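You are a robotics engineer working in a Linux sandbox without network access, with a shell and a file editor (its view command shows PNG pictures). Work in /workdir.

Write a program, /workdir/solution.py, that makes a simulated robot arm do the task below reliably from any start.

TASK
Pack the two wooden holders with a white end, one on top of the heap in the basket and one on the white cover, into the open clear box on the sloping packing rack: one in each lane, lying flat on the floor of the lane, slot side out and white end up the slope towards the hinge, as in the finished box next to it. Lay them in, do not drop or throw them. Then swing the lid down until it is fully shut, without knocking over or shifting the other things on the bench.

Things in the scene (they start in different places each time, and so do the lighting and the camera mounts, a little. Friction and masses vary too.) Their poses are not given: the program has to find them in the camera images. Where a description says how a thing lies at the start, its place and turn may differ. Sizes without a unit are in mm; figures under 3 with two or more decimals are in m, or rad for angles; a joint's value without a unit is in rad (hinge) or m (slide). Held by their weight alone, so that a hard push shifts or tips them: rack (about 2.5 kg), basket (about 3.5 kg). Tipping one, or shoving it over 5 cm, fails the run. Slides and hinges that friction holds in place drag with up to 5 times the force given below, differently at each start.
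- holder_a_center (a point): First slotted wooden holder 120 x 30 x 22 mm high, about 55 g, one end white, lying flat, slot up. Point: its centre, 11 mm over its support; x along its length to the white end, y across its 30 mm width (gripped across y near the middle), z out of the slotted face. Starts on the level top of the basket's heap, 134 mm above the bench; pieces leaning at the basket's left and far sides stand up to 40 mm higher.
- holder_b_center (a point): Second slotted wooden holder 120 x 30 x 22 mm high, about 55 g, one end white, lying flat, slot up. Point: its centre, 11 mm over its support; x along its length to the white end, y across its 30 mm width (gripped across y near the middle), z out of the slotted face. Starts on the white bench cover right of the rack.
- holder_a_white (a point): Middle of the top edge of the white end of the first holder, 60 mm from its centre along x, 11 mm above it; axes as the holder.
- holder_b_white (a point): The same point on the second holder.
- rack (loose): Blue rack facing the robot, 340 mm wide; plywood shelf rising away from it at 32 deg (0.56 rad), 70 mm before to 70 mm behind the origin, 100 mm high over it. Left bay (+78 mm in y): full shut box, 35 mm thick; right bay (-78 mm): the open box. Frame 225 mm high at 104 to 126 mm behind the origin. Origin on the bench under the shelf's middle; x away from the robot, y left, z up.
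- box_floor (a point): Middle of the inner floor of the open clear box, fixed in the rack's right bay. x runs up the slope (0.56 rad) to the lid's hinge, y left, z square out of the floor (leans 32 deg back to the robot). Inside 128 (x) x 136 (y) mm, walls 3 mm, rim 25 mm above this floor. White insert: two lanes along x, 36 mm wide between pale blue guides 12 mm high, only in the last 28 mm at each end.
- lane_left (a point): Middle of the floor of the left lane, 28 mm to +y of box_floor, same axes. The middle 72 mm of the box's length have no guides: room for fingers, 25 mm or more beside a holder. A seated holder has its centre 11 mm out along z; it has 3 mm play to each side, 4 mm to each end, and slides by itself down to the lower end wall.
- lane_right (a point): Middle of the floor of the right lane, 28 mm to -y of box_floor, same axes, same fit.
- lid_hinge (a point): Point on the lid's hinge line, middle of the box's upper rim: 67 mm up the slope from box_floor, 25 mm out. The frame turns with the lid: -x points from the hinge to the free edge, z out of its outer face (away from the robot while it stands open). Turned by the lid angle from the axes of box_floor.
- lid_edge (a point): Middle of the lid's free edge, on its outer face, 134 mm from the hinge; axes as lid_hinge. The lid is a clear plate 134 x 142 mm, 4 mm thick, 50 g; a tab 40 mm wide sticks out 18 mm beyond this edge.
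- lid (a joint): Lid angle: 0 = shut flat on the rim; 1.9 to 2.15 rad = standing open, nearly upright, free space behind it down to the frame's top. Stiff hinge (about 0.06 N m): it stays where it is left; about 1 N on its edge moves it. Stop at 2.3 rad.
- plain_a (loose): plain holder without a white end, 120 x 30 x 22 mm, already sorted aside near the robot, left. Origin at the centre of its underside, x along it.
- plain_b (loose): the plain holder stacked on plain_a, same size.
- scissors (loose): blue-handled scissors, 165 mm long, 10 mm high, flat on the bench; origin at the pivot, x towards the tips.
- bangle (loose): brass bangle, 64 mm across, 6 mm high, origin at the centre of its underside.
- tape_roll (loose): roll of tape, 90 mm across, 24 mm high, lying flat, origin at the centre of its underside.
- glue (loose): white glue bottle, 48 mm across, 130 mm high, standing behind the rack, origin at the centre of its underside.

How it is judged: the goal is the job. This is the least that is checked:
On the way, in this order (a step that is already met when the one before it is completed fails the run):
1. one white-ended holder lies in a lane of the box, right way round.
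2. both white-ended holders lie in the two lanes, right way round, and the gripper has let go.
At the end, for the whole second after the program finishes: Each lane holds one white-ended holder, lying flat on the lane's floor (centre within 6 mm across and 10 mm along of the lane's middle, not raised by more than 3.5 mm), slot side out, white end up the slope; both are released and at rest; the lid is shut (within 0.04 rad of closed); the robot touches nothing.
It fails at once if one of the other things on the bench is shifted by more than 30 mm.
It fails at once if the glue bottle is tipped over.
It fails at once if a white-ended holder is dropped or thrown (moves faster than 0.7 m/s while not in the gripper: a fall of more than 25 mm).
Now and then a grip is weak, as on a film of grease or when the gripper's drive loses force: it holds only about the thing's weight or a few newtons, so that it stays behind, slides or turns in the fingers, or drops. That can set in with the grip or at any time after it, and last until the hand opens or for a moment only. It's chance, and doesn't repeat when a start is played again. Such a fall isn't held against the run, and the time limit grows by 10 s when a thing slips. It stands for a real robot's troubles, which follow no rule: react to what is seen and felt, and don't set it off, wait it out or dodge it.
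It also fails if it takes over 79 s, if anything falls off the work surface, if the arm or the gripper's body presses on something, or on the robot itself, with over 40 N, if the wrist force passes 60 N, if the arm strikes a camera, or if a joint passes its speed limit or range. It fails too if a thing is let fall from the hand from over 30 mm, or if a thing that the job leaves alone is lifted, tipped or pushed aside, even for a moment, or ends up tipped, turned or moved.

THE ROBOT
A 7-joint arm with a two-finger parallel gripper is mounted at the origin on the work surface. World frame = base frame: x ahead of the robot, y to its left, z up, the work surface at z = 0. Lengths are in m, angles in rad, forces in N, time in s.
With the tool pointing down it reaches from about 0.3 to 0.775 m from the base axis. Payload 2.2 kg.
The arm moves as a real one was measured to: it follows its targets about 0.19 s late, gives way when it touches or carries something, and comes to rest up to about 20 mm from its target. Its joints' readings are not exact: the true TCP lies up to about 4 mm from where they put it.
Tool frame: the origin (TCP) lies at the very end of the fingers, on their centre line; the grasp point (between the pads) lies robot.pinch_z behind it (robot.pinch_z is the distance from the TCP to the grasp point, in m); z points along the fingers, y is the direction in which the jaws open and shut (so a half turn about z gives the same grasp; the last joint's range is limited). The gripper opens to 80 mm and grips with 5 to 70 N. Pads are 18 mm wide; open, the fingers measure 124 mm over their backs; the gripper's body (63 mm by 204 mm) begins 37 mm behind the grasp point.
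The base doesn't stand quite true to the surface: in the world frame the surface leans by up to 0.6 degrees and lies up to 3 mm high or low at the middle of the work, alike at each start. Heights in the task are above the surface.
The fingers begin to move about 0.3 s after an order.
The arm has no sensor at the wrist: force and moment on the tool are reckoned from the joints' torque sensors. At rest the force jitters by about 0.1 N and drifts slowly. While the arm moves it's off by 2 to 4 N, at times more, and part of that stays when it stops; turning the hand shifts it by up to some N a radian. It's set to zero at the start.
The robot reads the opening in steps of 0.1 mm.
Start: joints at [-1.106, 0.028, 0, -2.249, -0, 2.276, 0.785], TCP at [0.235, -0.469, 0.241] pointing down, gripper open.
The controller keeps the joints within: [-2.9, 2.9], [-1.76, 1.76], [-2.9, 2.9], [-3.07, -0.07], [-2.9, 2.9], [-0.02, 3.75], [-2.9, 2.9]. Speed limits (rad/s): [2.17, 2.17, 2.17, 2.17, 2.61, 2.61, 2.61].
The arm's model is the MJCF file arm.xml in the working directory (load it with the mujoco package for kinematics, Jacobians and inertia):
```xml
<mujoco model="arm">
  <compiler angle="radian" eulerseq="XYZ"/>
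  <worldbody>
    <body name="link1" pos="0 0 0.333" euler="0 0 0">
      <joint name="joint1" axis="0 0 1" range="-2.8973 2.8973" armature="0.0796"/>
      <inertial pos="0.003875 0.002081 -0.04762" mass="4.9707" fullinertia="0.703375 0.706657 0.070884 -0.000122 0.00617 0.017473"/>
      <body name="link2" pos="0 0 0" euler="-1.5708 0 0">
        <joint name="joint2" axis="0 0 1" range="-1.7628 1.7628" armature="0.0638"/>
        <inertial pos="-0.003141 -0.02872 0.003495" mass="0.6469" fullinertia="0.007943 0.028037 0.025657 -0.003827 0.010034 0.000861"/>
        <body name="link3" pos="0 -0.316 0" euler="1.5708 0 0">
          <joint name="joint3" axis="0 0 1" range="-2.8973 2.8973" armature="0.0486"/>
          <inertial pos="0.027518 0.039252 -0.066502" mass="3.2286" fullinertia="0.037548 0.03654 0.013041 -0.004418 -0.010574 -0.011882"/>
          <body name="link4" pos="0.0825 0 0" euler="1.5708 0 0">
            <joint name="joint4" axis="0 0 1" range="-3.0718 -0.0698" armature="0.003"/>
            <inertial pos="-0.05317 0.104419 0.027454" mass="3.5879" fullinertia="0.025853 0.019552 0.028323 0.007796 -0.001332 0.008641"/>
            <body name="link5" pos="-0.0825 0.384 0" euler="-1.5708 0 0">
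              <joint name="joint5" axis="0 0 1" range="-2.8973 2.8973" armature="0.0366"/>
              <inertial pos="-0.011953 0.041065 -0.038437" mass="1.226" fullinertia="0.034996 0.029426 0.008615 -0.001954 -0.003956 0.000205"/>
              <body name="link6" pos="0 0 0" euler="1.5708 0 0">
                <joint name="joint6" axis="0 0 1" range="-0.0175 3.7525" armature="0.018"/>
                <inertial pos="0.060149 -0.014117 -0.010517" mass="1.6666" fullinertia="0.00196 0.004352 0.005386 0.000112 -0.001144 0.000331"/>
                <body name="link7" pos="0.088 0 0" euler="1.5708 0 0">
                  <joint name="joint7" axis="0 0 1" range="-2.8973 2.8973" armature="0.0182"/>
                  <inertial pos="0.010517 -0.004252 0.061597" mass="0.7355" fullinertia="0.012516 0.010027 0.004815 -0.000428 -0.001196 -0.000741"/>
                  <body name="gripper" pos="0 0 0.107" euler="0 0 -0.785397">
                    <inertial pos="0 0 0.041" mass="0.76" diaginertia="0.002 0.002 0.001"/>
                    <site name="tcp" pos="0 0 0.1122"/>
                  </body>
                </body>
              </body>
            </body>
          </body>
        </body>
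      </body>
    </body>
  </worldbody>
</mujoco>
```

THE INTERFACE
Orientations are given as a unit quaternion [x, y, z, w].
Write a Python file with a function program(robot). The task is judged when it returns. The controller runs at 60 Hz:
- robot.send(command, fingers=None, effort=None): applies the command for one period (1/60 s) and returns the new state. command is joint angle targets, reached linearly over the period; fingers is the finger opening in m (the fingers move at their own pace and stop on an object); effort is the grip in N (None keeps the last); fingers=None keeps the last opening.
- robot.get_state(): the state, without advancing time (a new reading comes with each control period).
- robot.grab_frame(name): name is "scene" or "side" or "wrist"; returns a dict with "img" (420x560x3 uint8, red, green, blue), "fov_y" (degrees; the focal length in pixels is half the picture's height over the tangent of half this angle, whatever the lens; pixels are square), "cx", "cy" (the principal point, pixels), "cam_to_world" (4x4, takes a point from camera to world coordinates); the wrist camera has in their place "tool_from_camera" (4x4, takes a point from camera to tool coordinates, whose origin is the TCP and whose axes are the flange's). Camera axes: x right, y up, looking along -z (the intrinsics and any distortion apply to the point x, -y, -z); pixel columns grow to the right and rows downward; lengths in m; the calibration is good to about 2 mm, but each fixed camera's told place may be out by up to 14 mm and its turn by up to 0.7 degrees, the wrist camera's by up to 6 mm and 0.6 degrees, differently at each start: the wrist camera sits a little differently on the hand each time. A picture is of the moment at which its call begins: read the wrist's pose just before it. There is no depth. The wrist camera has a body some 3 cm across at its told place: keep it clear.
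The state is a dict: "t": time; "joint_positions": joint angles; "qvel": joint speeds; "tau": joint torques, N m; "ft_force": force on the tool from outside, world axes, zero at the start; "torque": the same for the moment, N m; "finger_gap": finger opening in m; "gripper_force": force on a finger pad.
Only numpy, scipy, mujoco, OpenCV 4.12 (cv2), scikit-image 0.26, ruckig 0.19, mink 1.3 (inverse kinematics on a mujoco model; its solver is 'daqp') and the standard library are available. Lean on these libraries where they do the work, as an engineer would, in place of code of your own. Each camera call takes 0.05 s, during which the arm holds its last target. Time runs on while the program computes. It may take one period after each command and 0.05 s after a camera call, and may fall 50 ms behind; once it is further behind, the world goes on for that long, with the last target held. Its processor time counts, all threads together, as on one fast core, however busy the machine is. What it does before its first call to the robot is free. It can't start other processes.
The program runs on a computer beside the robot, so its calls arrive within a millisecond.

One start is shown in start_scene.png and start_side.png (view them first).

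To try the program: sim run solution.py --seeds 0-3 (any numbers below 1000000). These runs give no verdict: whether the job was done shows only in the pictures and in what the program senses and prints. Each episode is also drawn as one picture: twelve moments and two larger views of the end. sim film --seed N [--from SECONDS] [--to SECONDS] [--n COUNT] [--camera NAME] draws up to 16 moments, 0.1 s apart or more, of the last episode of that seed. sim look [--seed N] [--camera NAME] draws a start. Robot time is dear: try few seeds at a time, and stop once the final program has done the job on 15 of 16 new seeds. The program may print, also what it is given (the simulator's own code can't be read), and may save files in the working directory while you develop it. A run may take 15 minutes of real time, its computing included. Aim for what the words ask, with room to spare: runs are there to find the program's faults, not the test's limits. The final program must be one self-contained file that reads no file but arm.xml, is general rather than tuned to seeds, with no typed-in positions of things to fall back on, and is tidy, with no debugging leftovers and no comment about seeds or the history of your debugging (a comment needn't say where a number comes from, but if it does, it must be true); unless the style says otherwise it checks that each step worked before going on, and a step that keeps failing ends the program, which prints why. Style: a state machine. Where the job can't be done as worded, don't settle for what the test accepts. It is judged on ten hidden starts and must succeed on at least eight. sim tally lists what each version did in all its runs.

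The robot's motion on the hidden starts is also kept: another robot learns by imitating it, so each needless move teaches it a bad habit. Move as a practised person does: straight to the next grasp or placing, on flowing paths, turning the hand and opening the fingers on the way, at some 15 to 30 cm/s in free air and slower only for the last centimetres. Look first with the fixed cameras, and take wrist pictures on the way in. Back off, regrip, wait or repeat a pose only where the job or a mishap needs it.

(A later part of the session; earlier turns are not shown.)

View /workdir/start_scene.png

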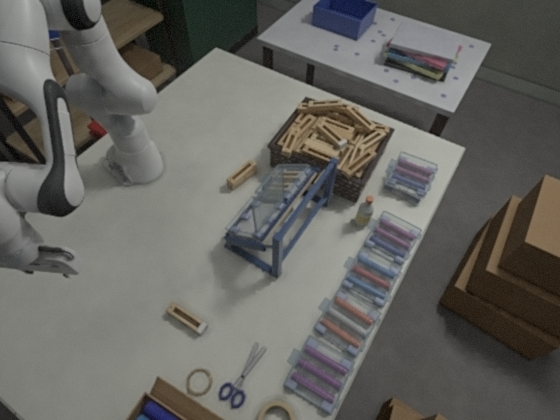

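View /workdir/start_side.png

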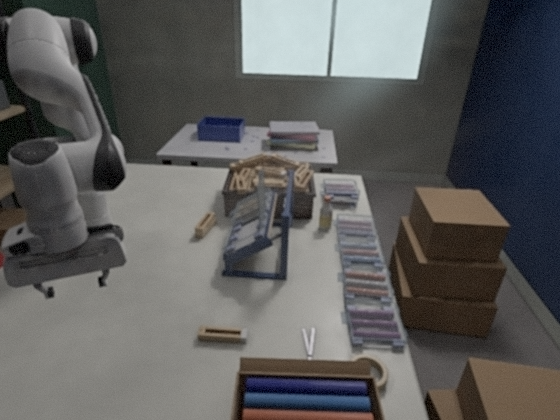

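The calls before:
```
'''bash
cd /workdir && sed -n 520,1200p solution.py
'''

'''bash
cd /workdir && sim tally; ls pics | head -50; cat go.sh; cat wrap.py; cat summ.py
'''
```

```text
        shift, times = offset(old, new), np.cumsum(self.durations)
        share = np.minimum(times / np.clip(np.linalg.norm(shift[:3]) / 0.05, min(0.1, times[-1]), times[-1]), 1)
        poses = old @ nudge(share[:, None] * shift) @ inv(old) @ np.array(self.poses)
        self.schedule(poses, np.array(self.speeds), self.durations, self.path)

    def schedule(self, poses, speeds, durations, guess):
        path = self.kin.joint_path(self.lead, poses, speeds, durations, guess)
        swing = np.abs(np.diff(np.vstack([self.lead, path]), axis=0)).max(1)
        self.poses, self.speeds, self.path = list(poses), list(speeds), list(path)
        self.durations = list(np.maximum(durations, swing / self.JOINT_SPEED))
        self.settling = len(self.WINDOW) + self.DELAY

    def advance(self):
        """Move the lead point and the reference on by one period."""
        rest = TICK
        while self.path and rest > 0:
            used = min(rest, self.durations[0])
            self.lead = self.lead + (self.path[0] - self.lead) * used / self.durations[0]
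            self.durations[0] -= used
            rest -= used
            if self.durations[0] < 1e-6:
                for row in (self.poses, self.speeds, self.path, self.durations):
                    row.pop(0)
        self.settling -= not self.path
        self.leads.append(self.lead)
        self.references.append(self.WINDOW @ np.array(self.leads))

    def tick(self, stands=0):
        """One control period; `stands` is for how many more periods this command will stay in force."""
        self.state = self.robot.get_state()
        for _ in range(1 + np.clip(round((self.state["t"] - self.clock) / TICK), 0, 4)):
            self.advance()
        q, ref = self.state["joint_positions"], self.references
        speed, acceleration = (ref[-1] - ref[-2]) / TICK, (ref[-1] - 2 * ref[-2] + ref[-3]) / TICK ** 2
        error, speed_error = ref[0] - q, (ref[1] - ref[0]) / TICK - self.state["qvel"]
        _, J = self.kin.tool(q)
        stiffness = self.JOINT_STIFFNESS + (J.T * self.TOOL_STIFFNESS) @ J
        damping = self.JOINT_DAMPING + (J.T * self.TOOL_DAMPING) @ J
        torque = (damping @ (speed + 0.25 * speed_error) + self.kin.inertial_torque(q, acceleration)
                  + self.FRICTION * np.tanh((speed + 2 * error) / 0.02))
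        self.bias = np.clip(self.bias + 4 * TICK * error, -0.06, 0.06)
        command = ref[-1] + speed * stands * TICK / 2 + np.linalg.solve(stiffness, torque) + 0.8 * error + self.bias
        self.state = self.robot.send(np.clip(command, self.kin.low, self.kin.high), self.fingers, self.effort)
        self.clock = self.state["t"]
        self.force += 0.25 * (self.state["ft_force"] - self.force)


# ---------------------------------------------------------------- keeping clear

HAND = np.vstack([grid(np.linspace(-0.0315, 0.0315, 3), np.linspace(-0.102, 0.102, 9), [-0.046, -0.08, -0.115]),
                  0.05 * RING - [0, 0, 0.15], 0.06 * RING - [0, 0, 0.21]])
CAMERA_RADIUS = 0.017
HOLDER_POINTS = grid(np.linspace(-0.06, 0.06, 5), [-0.015, 0.015], [-TOP, TOP])


def finger_points(gap):
    tips = grid([-0.009, 0.009], gap / 2 + np.array([0, 0.013]), [-0.002, -0.018])
    side = np.vstack([tips, grid([-0.01, 0.01], [gap / 2 + 0.02], [-0.036])])
    return np.vstack([side, side * [1, -1, 1]])


class Obstacles:
    """The bench, the rack with its boxes and open lid, and the basket, as blocks."""

    def __init__(self, box, heap, seated):
        rack = box @ inv(BOX_IN_RACK)
        blocks = [(np.eye(4), (-1, -1, -1), (1, 1, 0)),
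                  (frame(heap[:3, 3] * [1, 1, 0]), (-0.17, -0.1, 0), (0.17, 0.2, 0.115)),
                  (rack, (0.104, -0.17, 0), (0.126, 0.17, 0.225)),
                  (rack, (-0.075, -0.17, 0), (0.126, -0.15, 0.05)),
                  (box, (-0.075, -0.092, -0.03), (0.08, 0.248, 0)),
                  (box, (-0.07, 0.085, 0), (0.07, 0.248, 0.032))]
        blocks += [(box, (x, -0.071, 0), (x + 0.003, 0.071, 0.025)) for x in (-0.067, 0.064)]
        blocks += [(box, (-0.067, y, 0), (0.067, y + 0.003, 0.025)) for y in (-0.071, 0.068)]
        blocks += [(box, (x0, y0, 0), (x1, y1, 0.012)) for (x0, x1), (y0, y1) in GUIDES]
        blocks += [(box @ frame(HINGE, pitch=-angle), (-0.152, -0.071, 0), (0, 0.071, 0.004)) for angle in (1.9, 2.15)]
        blocks += [(box @ frame((0, side * LANE_Y, TOP)), -HOLDER / 2, HOLDER / 2) for side in seated]
        self.to_block = inv(np.array([block[0] for block in blocks]))
        self.low, self.high = (np.array([block[i] for block in blocks])[:, None] for i in (1, 2))

    def clearance(self, poses, points):
        """Least distance to a block (negative inside) of the points carried by each of the poses."""
        p = apply(self.to_block, apply(np.array(poses), points).reshape(-1, 3))
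        return np.maximum(self.low - p, p - self.high).max(2).min(0).reshape(len(poses), -1).min(1)


# ---------------------------------------------------------------- the job

OPEN, AJAR = 0.056, 0.041
GRIP_FORCE = 30.0
PRESS = frame((0, 0, -0.0015))  # a holder is aimed this far into what it is laid on, so that it touches
TRIES = 6


class Failure(Exception):
    """The job cannot go on."""


class Mishap(Exception):
    """The holder has left the fingers, or the hand has struck something."""


def lid_tool(box, angle, into=0.0):
    """Tool pose with the shut fingertips on the lid's outer face, near its free edge, at a lid angle."""
    lean = np.interp(angle, [0, 2.15], [0.3, 0.0])
    along, out = np.array([-np.cos(angle), 0, np.sin(angle)]), np.array([np.sin(angle), 0, np.cos(angle)])
    tip = HINGE + 0.122 * along + (0.004 + 0.009 * np.sin(angle + lean - SLOPE) ** 2 - into) * out
    return box @ frame(tip, pitch=lean - SLOPE) @ FLIP


class Job:
    """Each state is a method that does one step, checks it and returns the next state.

    Usual order: survey, twice (reach, grip, carry, lower, withdraw), then shut_lid and finish.
    After a mishap: search finds a lost holder, set_down frees a badly held one for a new grip,
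    and move_aside, stand_up and lay_flat turn over one that has fallen with its slot hidden."""

    def __init__(self, robot):
        kinematics = Kinematics()
        self.robot, self.arm = robot, Arm(robot, kinematics)
        self.pinch = frame((0, 0, robot.pinch_z))
        self.tries = Counter()
        self.camera = self.told_camera = None  # wrist camera in the tool frame
        self.first_view = None
        self.box, self.box_seen = None, False
        self.starts = []  # where the holders lay, in the order of packing
        self.seated = []  # lanes filled so far
        self.holder, self.face, self.holder_seen = None, SLOT_UP, False
        self.held = None  # the holder in the tool frame, while it is gripped
        self.weak_for = 0.0
        self.slot_roll = 0.0  # roll from a fallen holder's upper face to its slotted face

    def run(self):
        state = self.survey
        while state:
            step = state.__name__, len(self.seated)
            self.tries[step] += 1
            if self.tries[step] > TRIES:
                raise Failure(f"the step '{state.__name__}' keeps failing")
            try:
                state = state()
            except Mishap as mishap:
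                self.report(mishap)
                state = self.search if self.held is None and len(self.seated) < 2 else self.back_off

    def report(self, text):
        print(f"{self.arm.clock:.1f} s: {text}")

    # -- waiting and feeling

    def tick(self, stands=0):
        arm = self.arm
        pushed = np.linalg.norm(arm.force)
        arm.tick(stands)
        weak = self.held is not None and arm.state["gripper_force"] < GRIP_FORCE / 2
        self.weak_for = self.weak_for + TICK if weak else 0.0
        if self.held is not None and arm.gap < self.face.width - 0.004:
            self.held = None
            arm.stop()
            raise Mishap("the holder has slipped out of the fingers")
        if pushed <= 20 < np.linalg.norm(arm.force):
            arm.recoil()
            raise Mishap("the hand has struck something")

    def move_until(self, done=lambda: False):
        """Follow the path until the condition is met (True) or the arm has come to its end (False)."""
        while not done():
            if self.arm.time_left <= 0:
                return False
            self.tick()
        return True

    def wait_until(self, done, seconds):
        for _ in range(round(seconds / TICK)):
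            if done():
                return True
            self.tick()
        return False

    def touch(self, normal, limit, arrived=lambda: False):
        """Follow the path until a surface with this normal pushes back, then ease off; returns whether one did."""
        arm = self.arm
        force, bias = arm.force @ normal, arm.bias
        self.move_until(lambda: arm.force @ normal - force > limit or arrived())
        touched = arm.force @ normal - force > limit
        if touched:
            arm.recoil()
            arm.bias = bias
        return touched

    def take_hold(self):
        """Shut the fingers as the hand arrives, and check that they hold the holder firmly."""
        arm = self.arm
        self.move_until(lambda: arm.time_left < 0.55)
        arm.fingers, arm.effort = 0.0, GRIP_FORCE
        firm = self.wait_until(lambda: arm.state["gripper_force"] > GRIP_FORCE / 2 and arm.gap < HOLDER[1] + 0.001, 1.2)
        if self.face is not SLOT_UP:
            self.face = min((BACK_UP, SIDE_UP), key=lambda face: abs(face.width - arm.gap))
        if not firm or abs(arm.gap - self.face.width) > 0.002:
            self.let_go(AJAR)
            raise Mishap("the grip is not firm")
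        self.held = inv(arm.pose) @ self.holder
        self.held[1, 3] = 0  # the fingers centre it

    def let_go(self, opening):
        gap, self.held, self.arm.fingers = self.arm.gap, None, opening
        if not self.wait_until(lambda: self.arm.gap > min(gap + 0.002, opening - 0.002), 1.5):
            raise Failure("the fingers do not open")

    def put(self, place, lift):
        """Lift the gripped holder, lower it at a pose until it touches down, and let go."""
        arm, start = self.arm, self.arm.lead_pose
        goal = raised(place, -0.005) @ inv(self.held)
        far = max(lift, apart(start, goal))
        heights = [(h, speed) for h, speed in ((0.12, FAST), (0.05, BRISK), (0.015, 0.05), (0, 0.02)) if h < far]
        self.travel([(raised(start, h), BRISK) for h in (lift / 3, lift) if lift],
                    [(raised(goal, h), speed) for h, speed in heights])
        self.move_until(lambda: arm.time_left < 1.5 and distance(arm.pose, goal) < 0.025)
        self.touch(np.array([0, 0, 1.0]), 6)
        self.holder = arm.pose @ self.held
        self.let_go(OPEN)

    # -- looking

    def scene_view(self):
        shot = self.robot.grab_frame("scene")
        return View(shot, shot["cam_to_world"])

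    def wrist_view(self):
        """A wrist picture with the hand's own parts marked as covered, and the tool pose it was taken at."""
        self.tick(stands=3)
        tool, half = self.arm.pose, self.arm.gap / 2
        view = View(self.robot.grab_frame("wrist"), tool @ self.camera)
        finger = np.vstack([corners((-0.01, half, -0.017), (0.01, half + 0.015, 0)),
                            grid([-0.012, 0.012], [half + 0.012, half + 0.028], [-0.046])])
        for part in (finger, finger * [1, -1, 1], corners((-0.03, -0.1, -0.06), (0.015, 0.1, -0.046))):
            view.hide(tool, part)
        return view, tool

    def see_holder(self, view):
        """Update the lying holder's pose."""
        T = self.holder
        if not self.holder_seen:
            around = grid(span(0.04, 0.004), span(0.04, 0.004))
            T, score = self.face.find(view, T @ frame((CAP_X, 0, -self.face.top)), around)
            if score < 0.4:
                return
        T, _ = self.face.fit(view, levelled(T), 0.006) if is_level(T) else self.face.fit(view, T, 0.05)
        if T is not None:
            self.holder, self.holder_seen = T, True

    def see_held(self, view, tool):
        """Update the holder's pose in the hand, where it may slide or turn; returns whether it was recognised."""
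        outline, before, cap = SLOT_UP.outline, tool @ self.held, frame((CAP_X, 0, TOP))
        slid = before @ shifts(span(0.022, 0.001), z=np.arange(-0.034, 0.021, 0.002))
        slid = ranked(view, slid, outline[outline[:, 0] > 0.035], 0.0007)[0]
        turns = nudge(grid(span(0.001, 0.001), [0], span(0.003, 0.001), [0], span(0.6, 0.05), [0]))
        T = ranked(view, slid @ cap @ turns @ inv(cap), outline, 0.0007)[0]
        T, share, total = fit_outline(view, T, outline, T, [0.003, 0.001, 0.003, 0.002, 0.05, 0.01])
        unturned = fit_outline(view, slid, outline, slid, [0.003, 0.001, 0.001, 0.002, 0.004, 0.01])
        if abs(offset(before, T)[4]) < 0.05 or share < unturned[1] + 0.03:
            T, share, total = unturned
        if share < 0.6 or total < 0.25:
            return False
        self.held = inv(tool) @ T
        return True

    def see_box(self, view):
        """Update the box's pose from the lane guides."""
        outline = guide_outline((inv(self.box) @ view.pose)[:3, 3])
        T, shift, turn = self.box, 0.002, 0.005
        if not self.box_seen:
            wide, fine, shift, turn = span(0.04, 0.005), span(0.005, 0.0025), 0.02, 0.05
            T = ranked(view, T @ shifts(wide, wide, span(0.012, 0.012)), outline[::2], 0.005)[0]
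            T = ranked(view, T @ shifts(fine, fine, span(0.01, 0.005), span(0.06, 0.03)), outline[::2], 0.003)[0]
        T, share, total = fit_outline(view, T, outline, frame(T[:3, 3], heading(T), SLOPE),
                                      [shift, shift, shift, 0.003, 0.003, turn])
        if share > 0.65 and total > (0.2 if self.box_seen else 0.4):
            self.box, self.box_seen = T, True

    def find_lost(self, view):
        """Look for a holder that has fallen on the bench, the heap or the box; returns whether one was found."""
        for side in self.seated:
            view.hide(self.lane(side), corners((0.03, -0.02, 0), (0.065, 0.02, TOP)))
        view.hide(self.box, corners((-0.07, 0.085, 0), (0.07, 0.23, 0.03)))
        bench, heap = (frame(view.pose[:3, 3] * [1, 1, 0]), 0.3), (self.starts[1] @ frame((0, 0, -TOP)), 0.18)
        in_box = [(self.box @ frame((0, 0, z), pitch=pitch), 0.11) for z, pitch in ((0.005, 0), (0.02, -0.2))]
        for faces in ([SLOT_UP], [BACK_UP, SIDE_UP]):
            fits = []
            for face, support in product(faces, [bench, heap] + in_box):
                guess, score = face.find(view, support[0], grid(*[span(support[1], 0.005)] * 2))
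                if score > 0.3:
                    T, quality = face.fit(view, guess, 0.006 if support is bench else 0.2)
                    fits.append((T, quality * (1.1 if support is bench else 1), face))
            T, _, face = max(fits, key=lambda fit: fit[1], default=(None, 0, None))
< truncated lines 296-353 >
..."A tool pose in the holder's frame, with the fingertips just clear of what it lies on."""
        return frame((along, 0, 0.013 + 0.003 * abs(pitch) - self.face.top), pitch=pitch) @ FLIP @ self.pinch

    def choose_grasp(self):
        """A grasp and finger opening for which there is room: square on the holder's middle if possible."""
        for pitch, along, gap in product((0, 0.25, -0.25, 0.5, -0.5), (-0.003, -0.018, 0.015, -0.035, 0.035), (OPEN, AJAR)):
            tool = self.holder @ self.grasp(along, pitch)
            if self.room([back(tool, by) for by in (0.003, 0.03, 0.06)], gap).min() > 0 and self.arm.kin.reaches(tool):
                return self.grasp(along, pitch), gap
        raise Failure("the holder lies where the hand cannot get at it")

    def free_spot(self):
        """The emptiest place on the bench to the right of the rack, facing across the line from the robot."""
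        points = grid(np.arange(0.05, 0.75, 0.01), np.arange(-0.75, 0.05, 0.01), [0]).reshape(70, 80, 3)
        bare = np.zeros(points.shape[:2], np.uint8)
        for view in (self.first_view, self.scene_view()):
            values, seen = view.sample(view.project(np.eye(4), points))
            rough = cv2.morphologyEx(values[..., BRIGHT], cv2.MORPH_GRADIENT, np.ones((3, 3))) / (values[..., BRIGHT] + 1e-3)
            bare |= seen & (rough < 0.2) & (np.abs(values[..., WOOD] - np.median(values[..., WOOD])) < 0.12)
        radius, bearing = np.hypot(points[..., 0], points[..., 1]), np.arctan2(points[..., 1], points[..., 0])
        handy = (np.abs(radius - 0.48) < 0.04) & (np.abs(bearing + 1.0) < 0.25)
        free = 0.01 * cv2.distanceTransform(bare, cv2.DIST_L2, 5) * handy
        at = np.unravel_index(np.argmax(free), free.shape)
        if free[at] < 0.08:
            raise Failure("there is no room on the bench to turn the holder over")
        return frame(points[at] + [0, 0, self.starts[0][2, 3] - TOP], bearing[at] + np.pi / 2)

    def headroom(self, tool):
        return self.obstacles.clearance([tool], np.zeros((1, 3)))[0]

    def travel(self, departure, arrival):
        """Join the departure and arrival controls by the most direct way that is clear, and set off."""
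        start, goal = self.arm.lead_pose, arrival[-1][0]
        ends = [departure[-1][0] if departure else start, arrival[0][0]]
        sides = [(inv(self.rack) @ T)[1, 3] for T in ends]
        yaws = [hand_yaw(T) for T in ends]
        ways = [[]] + [[(frame(apply(self.rack, [(x, np.interp(u, [0, 1], sides), z)])[0],
                               np.interp(u, [0, 1], yaws), 0.2) @ FLIP, FAST) for u in shares]
                       for x, z, shares in ((-0.1, 0.27, [0.5]), (-0.14, 0.28, [0.2, 0.8]), (-0.22, 0.32, [0.1, 0.9]))]
        load = finger_points(OPEN) if self.held is None else apply(self.held, HOLDER_POINTS)
        margins = []
        for way in ways:
            poses = [T for T in curve(start, departure + way + arrival)[0]
                     if min(distance(T, start), distance(T, goal)) > 0.08]
            margins.append(min(self.room(poses, OPEN).min(), self.obstacles.clearance(poses, load).min() - 0.005)
                           if poses else 1.0)
            if margins[-1] > 0.008:
                break
        self.arm.go(departure + ways[np.argmax(margins)] + arrival)

    def retreat(self, by):
        """Controls for drawing the hand back along its fingers."""
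        start = self.arm.lead_pose
        steps = [(d, speed) for d, speed in ((0.015, 0.1), (0.045, BRISK)) if d < by and not self.arm.path]
        return [(back(start, d), speed) for d, speed in steps + [(by, FAST)] if by > 0]

    def approach(self, goal):
        """Controls for advancing along the fingers to a tool pose, from as far back as is useful."""
        far = apart(self.arm.lead_pose, goal)
        return [(back(goal, by), speed) for by, speed in ((0.15, FAST), (0.06, BRISK), (0.02, SLOW), (0, CREEP))
                if by < max(0.8 * far, 0.03)]

    # -- states of the job

    def survey(self):
        """Find the rack and both holders with the scene camera, and calibrate the wrist camera."""
        view, shot = self.scene_view(), self.robot.grab_frame("wrist")
        self.told_camera, self.camera = np.array(shot["tool_from_camera"]), calibrate_wrist(shot, self.arm.gap)
        rack = find_rack(view)
        if rack is None or self.camera is None:
            self.report("the rack or the finger pads are not recognised")
            return self.survey
        along, right, left = np.arange(-0.33, 0.18, 0.006), np.arange(-0.58, -0.16, 0.006), np.arange(0.2, 0.62, 0.004)
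        on_bench, bench_score = SLOT_UP.find(view, rack, grid(along, right))
        on_heap, heap_score = SLOT_UP.find(view, raised(rack, HEAP), grid(along, left), bedded=True)
        if min(bench_score, heap_score) < 0.2:
            self.report("a white-ended holder is not recognised")
            return self.survey
        self.first_view, self.box = view, rack @ BOX_IN_RACK
        self.starts, self.holder = [on_bench, on_heap], on_bench
        return self.reach

    def reach(self):
        """Bring the open fingers round the holder, looking on the way."""
        arm, start = self.arm, self.arm.lead_pose
        grasp, opening = self.choose_grasp() if self.holder_seen else (self.grasp(), OPEN)
        goal = self.holder @ grasp
        self.travel(self.retreat(0.09 - self.headroom(start) if apart(start, goal) > 0.15 else 0), self.approach(goal))
        arm.fingers = opening
        for away in [d for d in (0.18, 0.135) if d < distance(arm.pose, goal)] + [0.075]:
            self.move_until(lambda: apart(arm.pose, goal) < away)
            self.see_holder(self.wrist_view()[0])
            if not self.holder_seen and away < 0.15:
                arm.recoil()
                raise Mishap("the holder is not where it was expected")
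            arm.steer(goal, self.holder @ grasp)
            goal = self.holder @ grasp
        if self.face is SLOT_UP and is_level(self.holder) and distance(self.holder, self.starts[len(self.seated)]) < 0.04:
            self.starts[len(self.seated)] = self.holder
        return self.grip

    def grip(self):
        self.take_hold()
        return self.carry if self.face is SLOT_UP else self.move_aside

    def carry(self):
        """Lift the holder and bring it over its lane, watching how it sits in the hand and where the box is."""
        arm, start, goal = self.arm, self.arm.lead_pose, self.seat
        if not self.fits_lane():
            return self.set_down
        arrival = [(back(goal, 0.075), BRISK), (back(goal, 0.04), SLOW), (back(goal, 0.012), 0.05), (goal, 0.02)]
        if apart(start, goal) > 0.13:
            sideways = np.clip((inv(self.box) @ start)[1, 3], -0.06, 0.03)
            self.travel(self.retreat(0.17 if start[2, 3] < 0.1 else 0.12),
                        [(back(goal, 0.14, -0.015, sideways), FAST)] + arrival)
        else:
            self.travel(self.retreat(0.06), arrival)

        def failing_at_start():
            return self.weak_for > 0.25 and np.linalg.norm((arm.pose - start)[:2, 3]) < 0.02

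        looks = [lambda: distance(arm.pose, start) > 0.03]
        looks += [lambda d=d: apart(arm.pose, goal) < d for d in (0.17, 0.14, 0.105, 0.075, 0.045)
                  if d < max(apart(start, goal), 0.06)]
        for due in looks:
            self.move_until(lambda: due() or failing_at_start())
            view, tool = self.wrist_view()
            if failing_at_start() or not self.see_held(view, tool) or not self.fits_lane():
                self.report("the holder is slipping in the fingers")
                return self.set_down
            if apart(tool, goal) < 0.18:
                view.hide(tool @ self.held, corners(-HOLDER / 2 - 0.001, HOLDER / 2 + 0.001))
                self.see_box(view)
                if not self.box_seen and apart(tool, goal) < 0.105:
                    self.report("the lanes of the box are not recognised")
                    return self.carry
                arm.steer(goal, self.seat)
                goal = self.seat
        return self.lower

    def lower(self):
        """Lay the holder on the lane's floor and let go, unless it stops short on a guide or the rim."""
        arm, lane = self.arm, self.lane(self.free_lane)

        def height():
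            return offset(lane, arm.pose @ self.held)[2]

        self.move_until(lambda: height() < 0.03)
        self.touch(lane[:3, 2], 6, lambda: height() < 0.001)
        if height() > 0.005:
            self.report("the holder has stopped short of the lane's floor")
            return self.carry
        self.let_go(AJAR)
        return self.withdraw

    def withdraw(self):
        """Leave the box, checking on the way that the holder lies properly."""
        arm, start, side = self.arm, self.arm.lead_pose, self.free_lane
        arm.go(self.retreat(0.16))
        self.move_until(lambda: distance(arm.pose, start) > 0.04)
        T, _ = SLOT_UP.fit(self.wrist_view()[0], self.lane(side), 0.03)
        if T is None or self.lane_of(T) != side:
            arm.halt()
            raise Mishap("the holder does not lie properly in its lane")
        return self.packed(side)

    def packed(self, side):
        """Note that a lane is filled, and choose the state that follows."""
        self.seated.append(side)
        self.holder, self.holder_seen = self.starts[1], False
        return self.reach if len(self.seated) < 2 else self.shut_lid

    def shut_lid(self):
        """Reach over the lid with shut fingers, draw it down along its arc, and press until it rests on the rim."""
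        arm, box, start = self.arm, self.box, self.arm.lead_pose
        behind, shut, pressed = lid_tool(box, 2.3), lid_tool(box, 0), lid_tool(box, 0, 0.007)
        over = [(back(start, max(0.01, 0.12 - (inv(box) @ start)[2, 3])), FAST),
                (self.rack @ frame((-0.07, BOX_IN_RACK[1, 3], 0.36), pitch=0.25) @ FLIP, FAST),
                (back(behind, 0.085, 0.01), FAST), (back(behind, 0, 0.012), BRISK)]
        sweep = [(lid_tool(box, angle), speed) for angle, speed in
                 zip((2.1, 1.8, 1.5, 1.2, 0.9, 0.6, 0.3, 0.1), (0.13, 0.13, BRISK, BRISK, BRISK, BRISK, 0.12, 0.05))]
        arm.go(over + sweep + [(pressed, 0.02)])
        arm.fingers, arm.effort = 0.0, 10.0
        self.move_until(lambda: arm.time_left < 2 and distance(arm.pose, shut) < 0.02)
        for limit in (7, 9):
            if not self.touch(box[:3, 2], limit):
                raise Mishap("the fingers have missed the lid")
            if (inv(box) @ (arm.pose - shut))[2, 3] < 0.003:
                return self.finish
            arm.go([(pressed, 0.02)])
        raise Failure("something keeps the lid from shutting")

    def finish(self):
        self.arm.go([(back(self.arm.lead_pose, 0.07), BRISK)])
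        self.move_until()

    # -- states after a mishap

    def back_off(self):
        """Get clear of what the hand has met, and take up the work again."""
        self.arm.go([(back(self.arm.lead_pose, 0.04), SLOW)])
        self.move_until()
        return self.shut_lid if self.held is None else self.set_down

    def set_down(self):
        """Lay a badly held holder on the nearest place that a holder has come from."""
        start = self.arm.lead_pose
        place = min(self.starts[:len(self.seated) + 1], key=lambda T: distance(T, start))
        above = np.linalg.norm((start - place)[:2, 3]) < 0.06
        if not above and self.headroom(start) < 0.05:
            self.arm.go(self.retreat(0.08))
            self.move_until(lambda: not self.arm.path)
        self.put(place, 0 if above else max(0, 0.16 - self.arm.lead_pose[2, 3]))
        return self.search

    def search(self):
        """Find the holder again: from close by, then from above the bench, then with the scene camera."""
        arm, start = self.arm, self.arm.lead_pose
        arm.fingers = max(arm.fingers or 0, AJAR)
        arm.go([(back(start, max(0, 0.075 - self.headroom(start))), BRISK)])
        self.move_until()
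        if not self.find_lost(self.wrist_view()[0]):
            side = (inv(self.rack) @ start)[1, 3]
            self.travel(self.retreat(0.04), [(self.rack @ frame((-0.16, side, 0.28), pitch=0.15) @ FLIP, FAST)])
            self.move_until()
            if not self.find_lost(self.wrist_view()[0]) and not self.find_far(self.scene_view()):
                raise Failure("the fallen holder cannot be found")
        side = self.lane_of(self.holder) if self.face is SLOT_UP else None
        return self.reach if side is None else self.packed(side)

    def move_aside(self):
        """Lay a holder whose slot is hidden on a free spot, and see from the right which way the slot faces."""
        self.put(raised(self.free_spot(), self.face.top), 0.15)
        self.slot_roll = np.pi
        if self.face is SIDE_UP:
            start = self.arm.lead_pose
            self.arm.go([(back(start, 0.06), BRISK), (back(start, 0.07, -0.01, -0.08), BRISK)])
            self.move_until()
            view, _ = self.wrist_view()
            flank = grid(span(0.03, 0.01), [-TOP], span(0.011, 0.001)).reshape(7, 23, 3)
            profile = view.sample(view.project(self.holder, flank))[0][..., BRIGHT].mean(0)
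            slotted = np.abs(profile[2:] - profile[:-2]).max() > 0.13 * profile.mean()
            self.slot_roll = np.pi / 2 if slotted else -np.pi / 2
        return self.stand_up

    def stand_up(self):
        """Grip the holder aslant near its wooden end and stand it on its white end."""
        goal = self.holder @ self.grasp(-0.032, 0.7)
        self.arm.go(self.retreat(0.04) + [(back(goal, 0.06), BRISK), (back(goal, 0.02), SLOW), (goal, CREEP)])
        self.take_hold()
        yaw = heading(self.holder) - (np.pi / 2 if self.face is SIDE_UP else 0)
        self.put(frame(self.holder[:3, 3] + [0, 0, HOLDER[0] / 2 - self.face.top], yaw, -np.pi / 2), 0.12)
        self.holder, self.face = self.holder @ nudge([0, 0, 0, self.slot_roll, 0, 0]), SLOT_UP
        return self.lay_flat

    def lay_flat(self):
        """Grip the standing holder aslant from its slotted side and lay it down slot up."""
        goal = self.holder @ self.grasp(-0.032, 0.7)
        x, y, z = self.holder[:3, 3]
        over = frame((x, y, z + 0.17), (hand_yaw(self.arm.lead_pose) + hand_yaw(goal)) / 2, -0.4) @ FLIP
        self.arm.go(self.retreat(0.09) + [(over, FAST), (back(goal, 0.09), BRISK), (back(goal, 0.03), SLOW), (goal, CREEP)])
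        self.take_hold()
        self.put(frame((x, y, z - HOLDER[0] / 2 + TOP), np.arctan2(y, x) + np.pi / 2), 0.05)
        return self.search


def program(robot):
    job = Job(robot)
    try:
        job.run()
        print("Done: both holders are packed and the lid is shut.")
    except Failure as failure:
        print(f"Stopped: {failure}.")
        job.arm.halt()
        while job.arm.time_left > 0:
            job.arm.tick()
```

```text
version 1, probe0.py: 1 runs, on seeds 0; peak wrist force 0 N, highest fall 0 mm, largest shift of a thing to be left alone 0 mm
version 2, probe0.py: 12 runs, on seeds 0-11; peak wrist force 0 N, highest fall 0 mm, largest shift of a thing to be left alone 0 mm
version 3, probe1.py: 1 runs, on seeds 1; peak wrist force 2 N, highest fall 0 mm, largest shift of a thing to be left alone 0 mm
version 4, dbg.py: 1 runs, on seeds 1; peak wrist force 9 N, highest fall 0 mm, largest shift of a thing to be left alone 0 mm
version 5, dbg.py: 6 runs, on seeds 2-7; peak wrist force 12 N, highest fall 0 mm, largest shift of a thing to be left alone 0 mm
version 6, dbg.py: 2 runs, on seeds 8-9; peak wrist force 14 N, highest fall 0 mm, largest shift of a thing to be left alone 0 mm
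version 7, dbg.py: 2 runs, on seeds 10-11; peak wrist force 30 N, highest fall 160 mm, largest shift of a thing to be left alone 328 mm
version 8, dbg.py: 2 runs, on seeds 10,12; peak wrist force 22 N, highest fall 143 mm, largest shift of a thing to be left alone 2 mm
version 9, dbg.py: 1 runs, on seeds 10; peak wrist force 9 N, highest fall 48 mm, largest shift of a thing to be left alone 0 mm
version 10, dbg.py: 6 runs, on seeds 20-25; peak wrist force 12 N, highest fall 0 mm, largest shift of a thing to be left alone 0 mm
The program as it stands hasn't run.
film_14_1.png
film_15_1.png
film_21_2.png
film_21_3.png
film_21_4.png
film_21_5.png
film_21_6.png
film_21_7.png
film_23_8.png
film_23_9.png
film_25_10.png
film_25_11.png
film_27_10.png
film_27_12.png
film_28_10.png
film_34_20.png
film_34_21.png
film_34_22.png
film_34_23.png
film_34_24.png
film_34_25.png
look_1.png
look_2.png
m.png
m1.png
p.png
part_0_10.png
z1.png
z2.png
#!/bin/bash
cd /workdir
cat solution.py wrap.py $2 > dbg.py
sim run dbg.py --seeds $1 > log.txt
python - <<'P'
import re,os
for s,b in re.findall(r'seed (\d+):(.*?)(?=\nseed \d+:|\Z)',open('log.txt').read(),re.S):
    m=re.search(r'TAG (\d+)',b)
    if m and os.path.exists(f'data/run_{m[1]}.pkl'): os.replace(f'data/run_{m[1]}.pkl',f'data/r{s}.pkl')
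    open(f'data/log{s}.txt','w').write(b)
P

import pickle as _pk, functools as _ft
np.set_printoptions(precision=1,suppress=True,linewidth=170)
_R=[None];_J=[None]
def log(*a):
    if _R[0]: print('%.2f'%_R[0].get_state()['t'],*[('%.3f'%x if isinstance(x,(float,np.floating)) else x) for x in a])
def show(T): return (np.r_[T[:3,3],Rotation.from_matrix(T[:3,:3]).as_euler('ZYX')]*1e3).round(1) if T is not None else None
class _Rec:
    def __init__(s,r): s.r=r;s.log=[];s.frames=[];s.pinch_z=r.pinch_z
    def get_state(s): return s.r.get_state()
    def send(s,c,f=None,e=None):
        f,e=inject(_J[0],f,e)
        st=s.r.send(c,f,e);s.log.append((np.array(c),st,f,_J[0].arm.references[1]));return st
    def grab_frame(s,n):
        st=s.r.get_state();f=s.r.grab_frame(n);s.frames.append((n,st,f));return f
def inject(j,f,e): return f,e
_last=[None]
_fo=fit_outline
def fit_outline(*a):
    r=_fo(*a);_last[0]='%.2f/%.2f'%r[1:];return r
_fh=Face.find
def _find(s,*a,**k):
    r=_fh(s,*a,**k)
    if r[1]>.2: log('    find',r[1],show(r[0]),s.slotted,s.width)
    return r
Face.find=_find
def _wrap(name,after=None,before=False):
    f=getattr(Job,name)
    @_ft.wraps(f)
    def g(s,*a):
        _J[0]=s
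        if before: log('STATE',name)
        r=f(s,*a)
        if after: log('  ',name,*after(s,r,*a))
        return r
    setattr(Job,name,g)
for n in 'reach grip carry lower withdraw shut_lid finish back_off set_down search move_aside stand_up lay_flat'.split():
    if hasattr(Job,n): _wrap(n,before=True)
_wrap('survey',lambda s,r:(show(s.box),(s.camera-s.told_camera)[:3,3]*1e3 if s.camera is not None else None))
_wrap('see_holder',lambda s,r,*a:(_last[0],show(s.holder)))
_wrap('see_held',lambda s,r,*a:(_last[0],offset(inv(s.grasp()),s.held)*1e3,s.arm.state['gripper_force']))
_wrap('see_box',lambda s,r,*a:(_last[0],show(s.box)))
_wrap('find_lost',lambda s,r,*a:(r,_last[0],show(s.holder),s.face.slotted,s.face.width))
_wrap('choose_grasp',lambda s,r,*a:(show(r[0]@FLIP),r[1]))
_wrap('lane_of',lambda s,r,T:(r,_last[0],offset(s.lane(s.free_lane),T)*1e3))
_wrap('touch',lambda s,r,*a:(r,'held-lane',offset(s.lane(s.free_lane),s.arm.pose@s.held)*1e3) if s.held is not None else (r,offset(s.box,s.arm.pose)[:3]*1e3))
_wrap('free_spot',lambda s,r:(show(r),))
_go=Arm.go
def _g(s,c):
    _go(s,c);log('    go',len(c),s.time_left,'enderr',np.abs(s.kin.error(s.path[-1],c[-1][0])[0]).max())
Arm.go=_g
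_program=program
def program(robot):
    r=_Rec(robot);_R[0]=r
    try: _program(r)
    except Exception as e:
        import traceback;log('EXC',traceback.format_exc())
    finally:
        tag='%05d'%(int(r.frames[0][2]['cam_to_world'][0][3]*1e7)%100000);print('TAG',tag)
        weak=[l[1]['t'] for a,l in zip(r.log,r.log[1:]) if l[2]==0 and .0285<l[1]['finger_gap']<.0305 and 0.01<l[1]['gripper_force']<a[1]['gripper_force']-3]
        if weak: print('FORCE DIP',weak)
        try:
            for n in('scene','wrist'): r.grab_frame(n)
        except BaseException: pass
        _pk.dump((r.log,r.frames,getattr(_J[0],'camera',None)),open('data/run_%s.pkl'%tag,'wb'))
import re
for s,b in re.findall(r'seed (\d+):(.*?)(?=\nseed \d+:|\Z)',open('log.txt').read(),re.S):
    L=b.split('\n');print('SEED',s,L[0],L[1].split(': ',1)[1])
    for k in('see_holder','see_held','see_box'): print('   ',k,' '.join(re.findall(k+r' (\S+)',b)))
    print('    find',re.findall(r'find (\S+)',b)[:6],re.findall(r'survey.*\] (\[.*\])',b))
    for l in L:
        if re.search(r' s: |touch|lane_of|Stop|Done|DIP|EXC|Error|INJECT|find_lost|choose',l): print(l)
```

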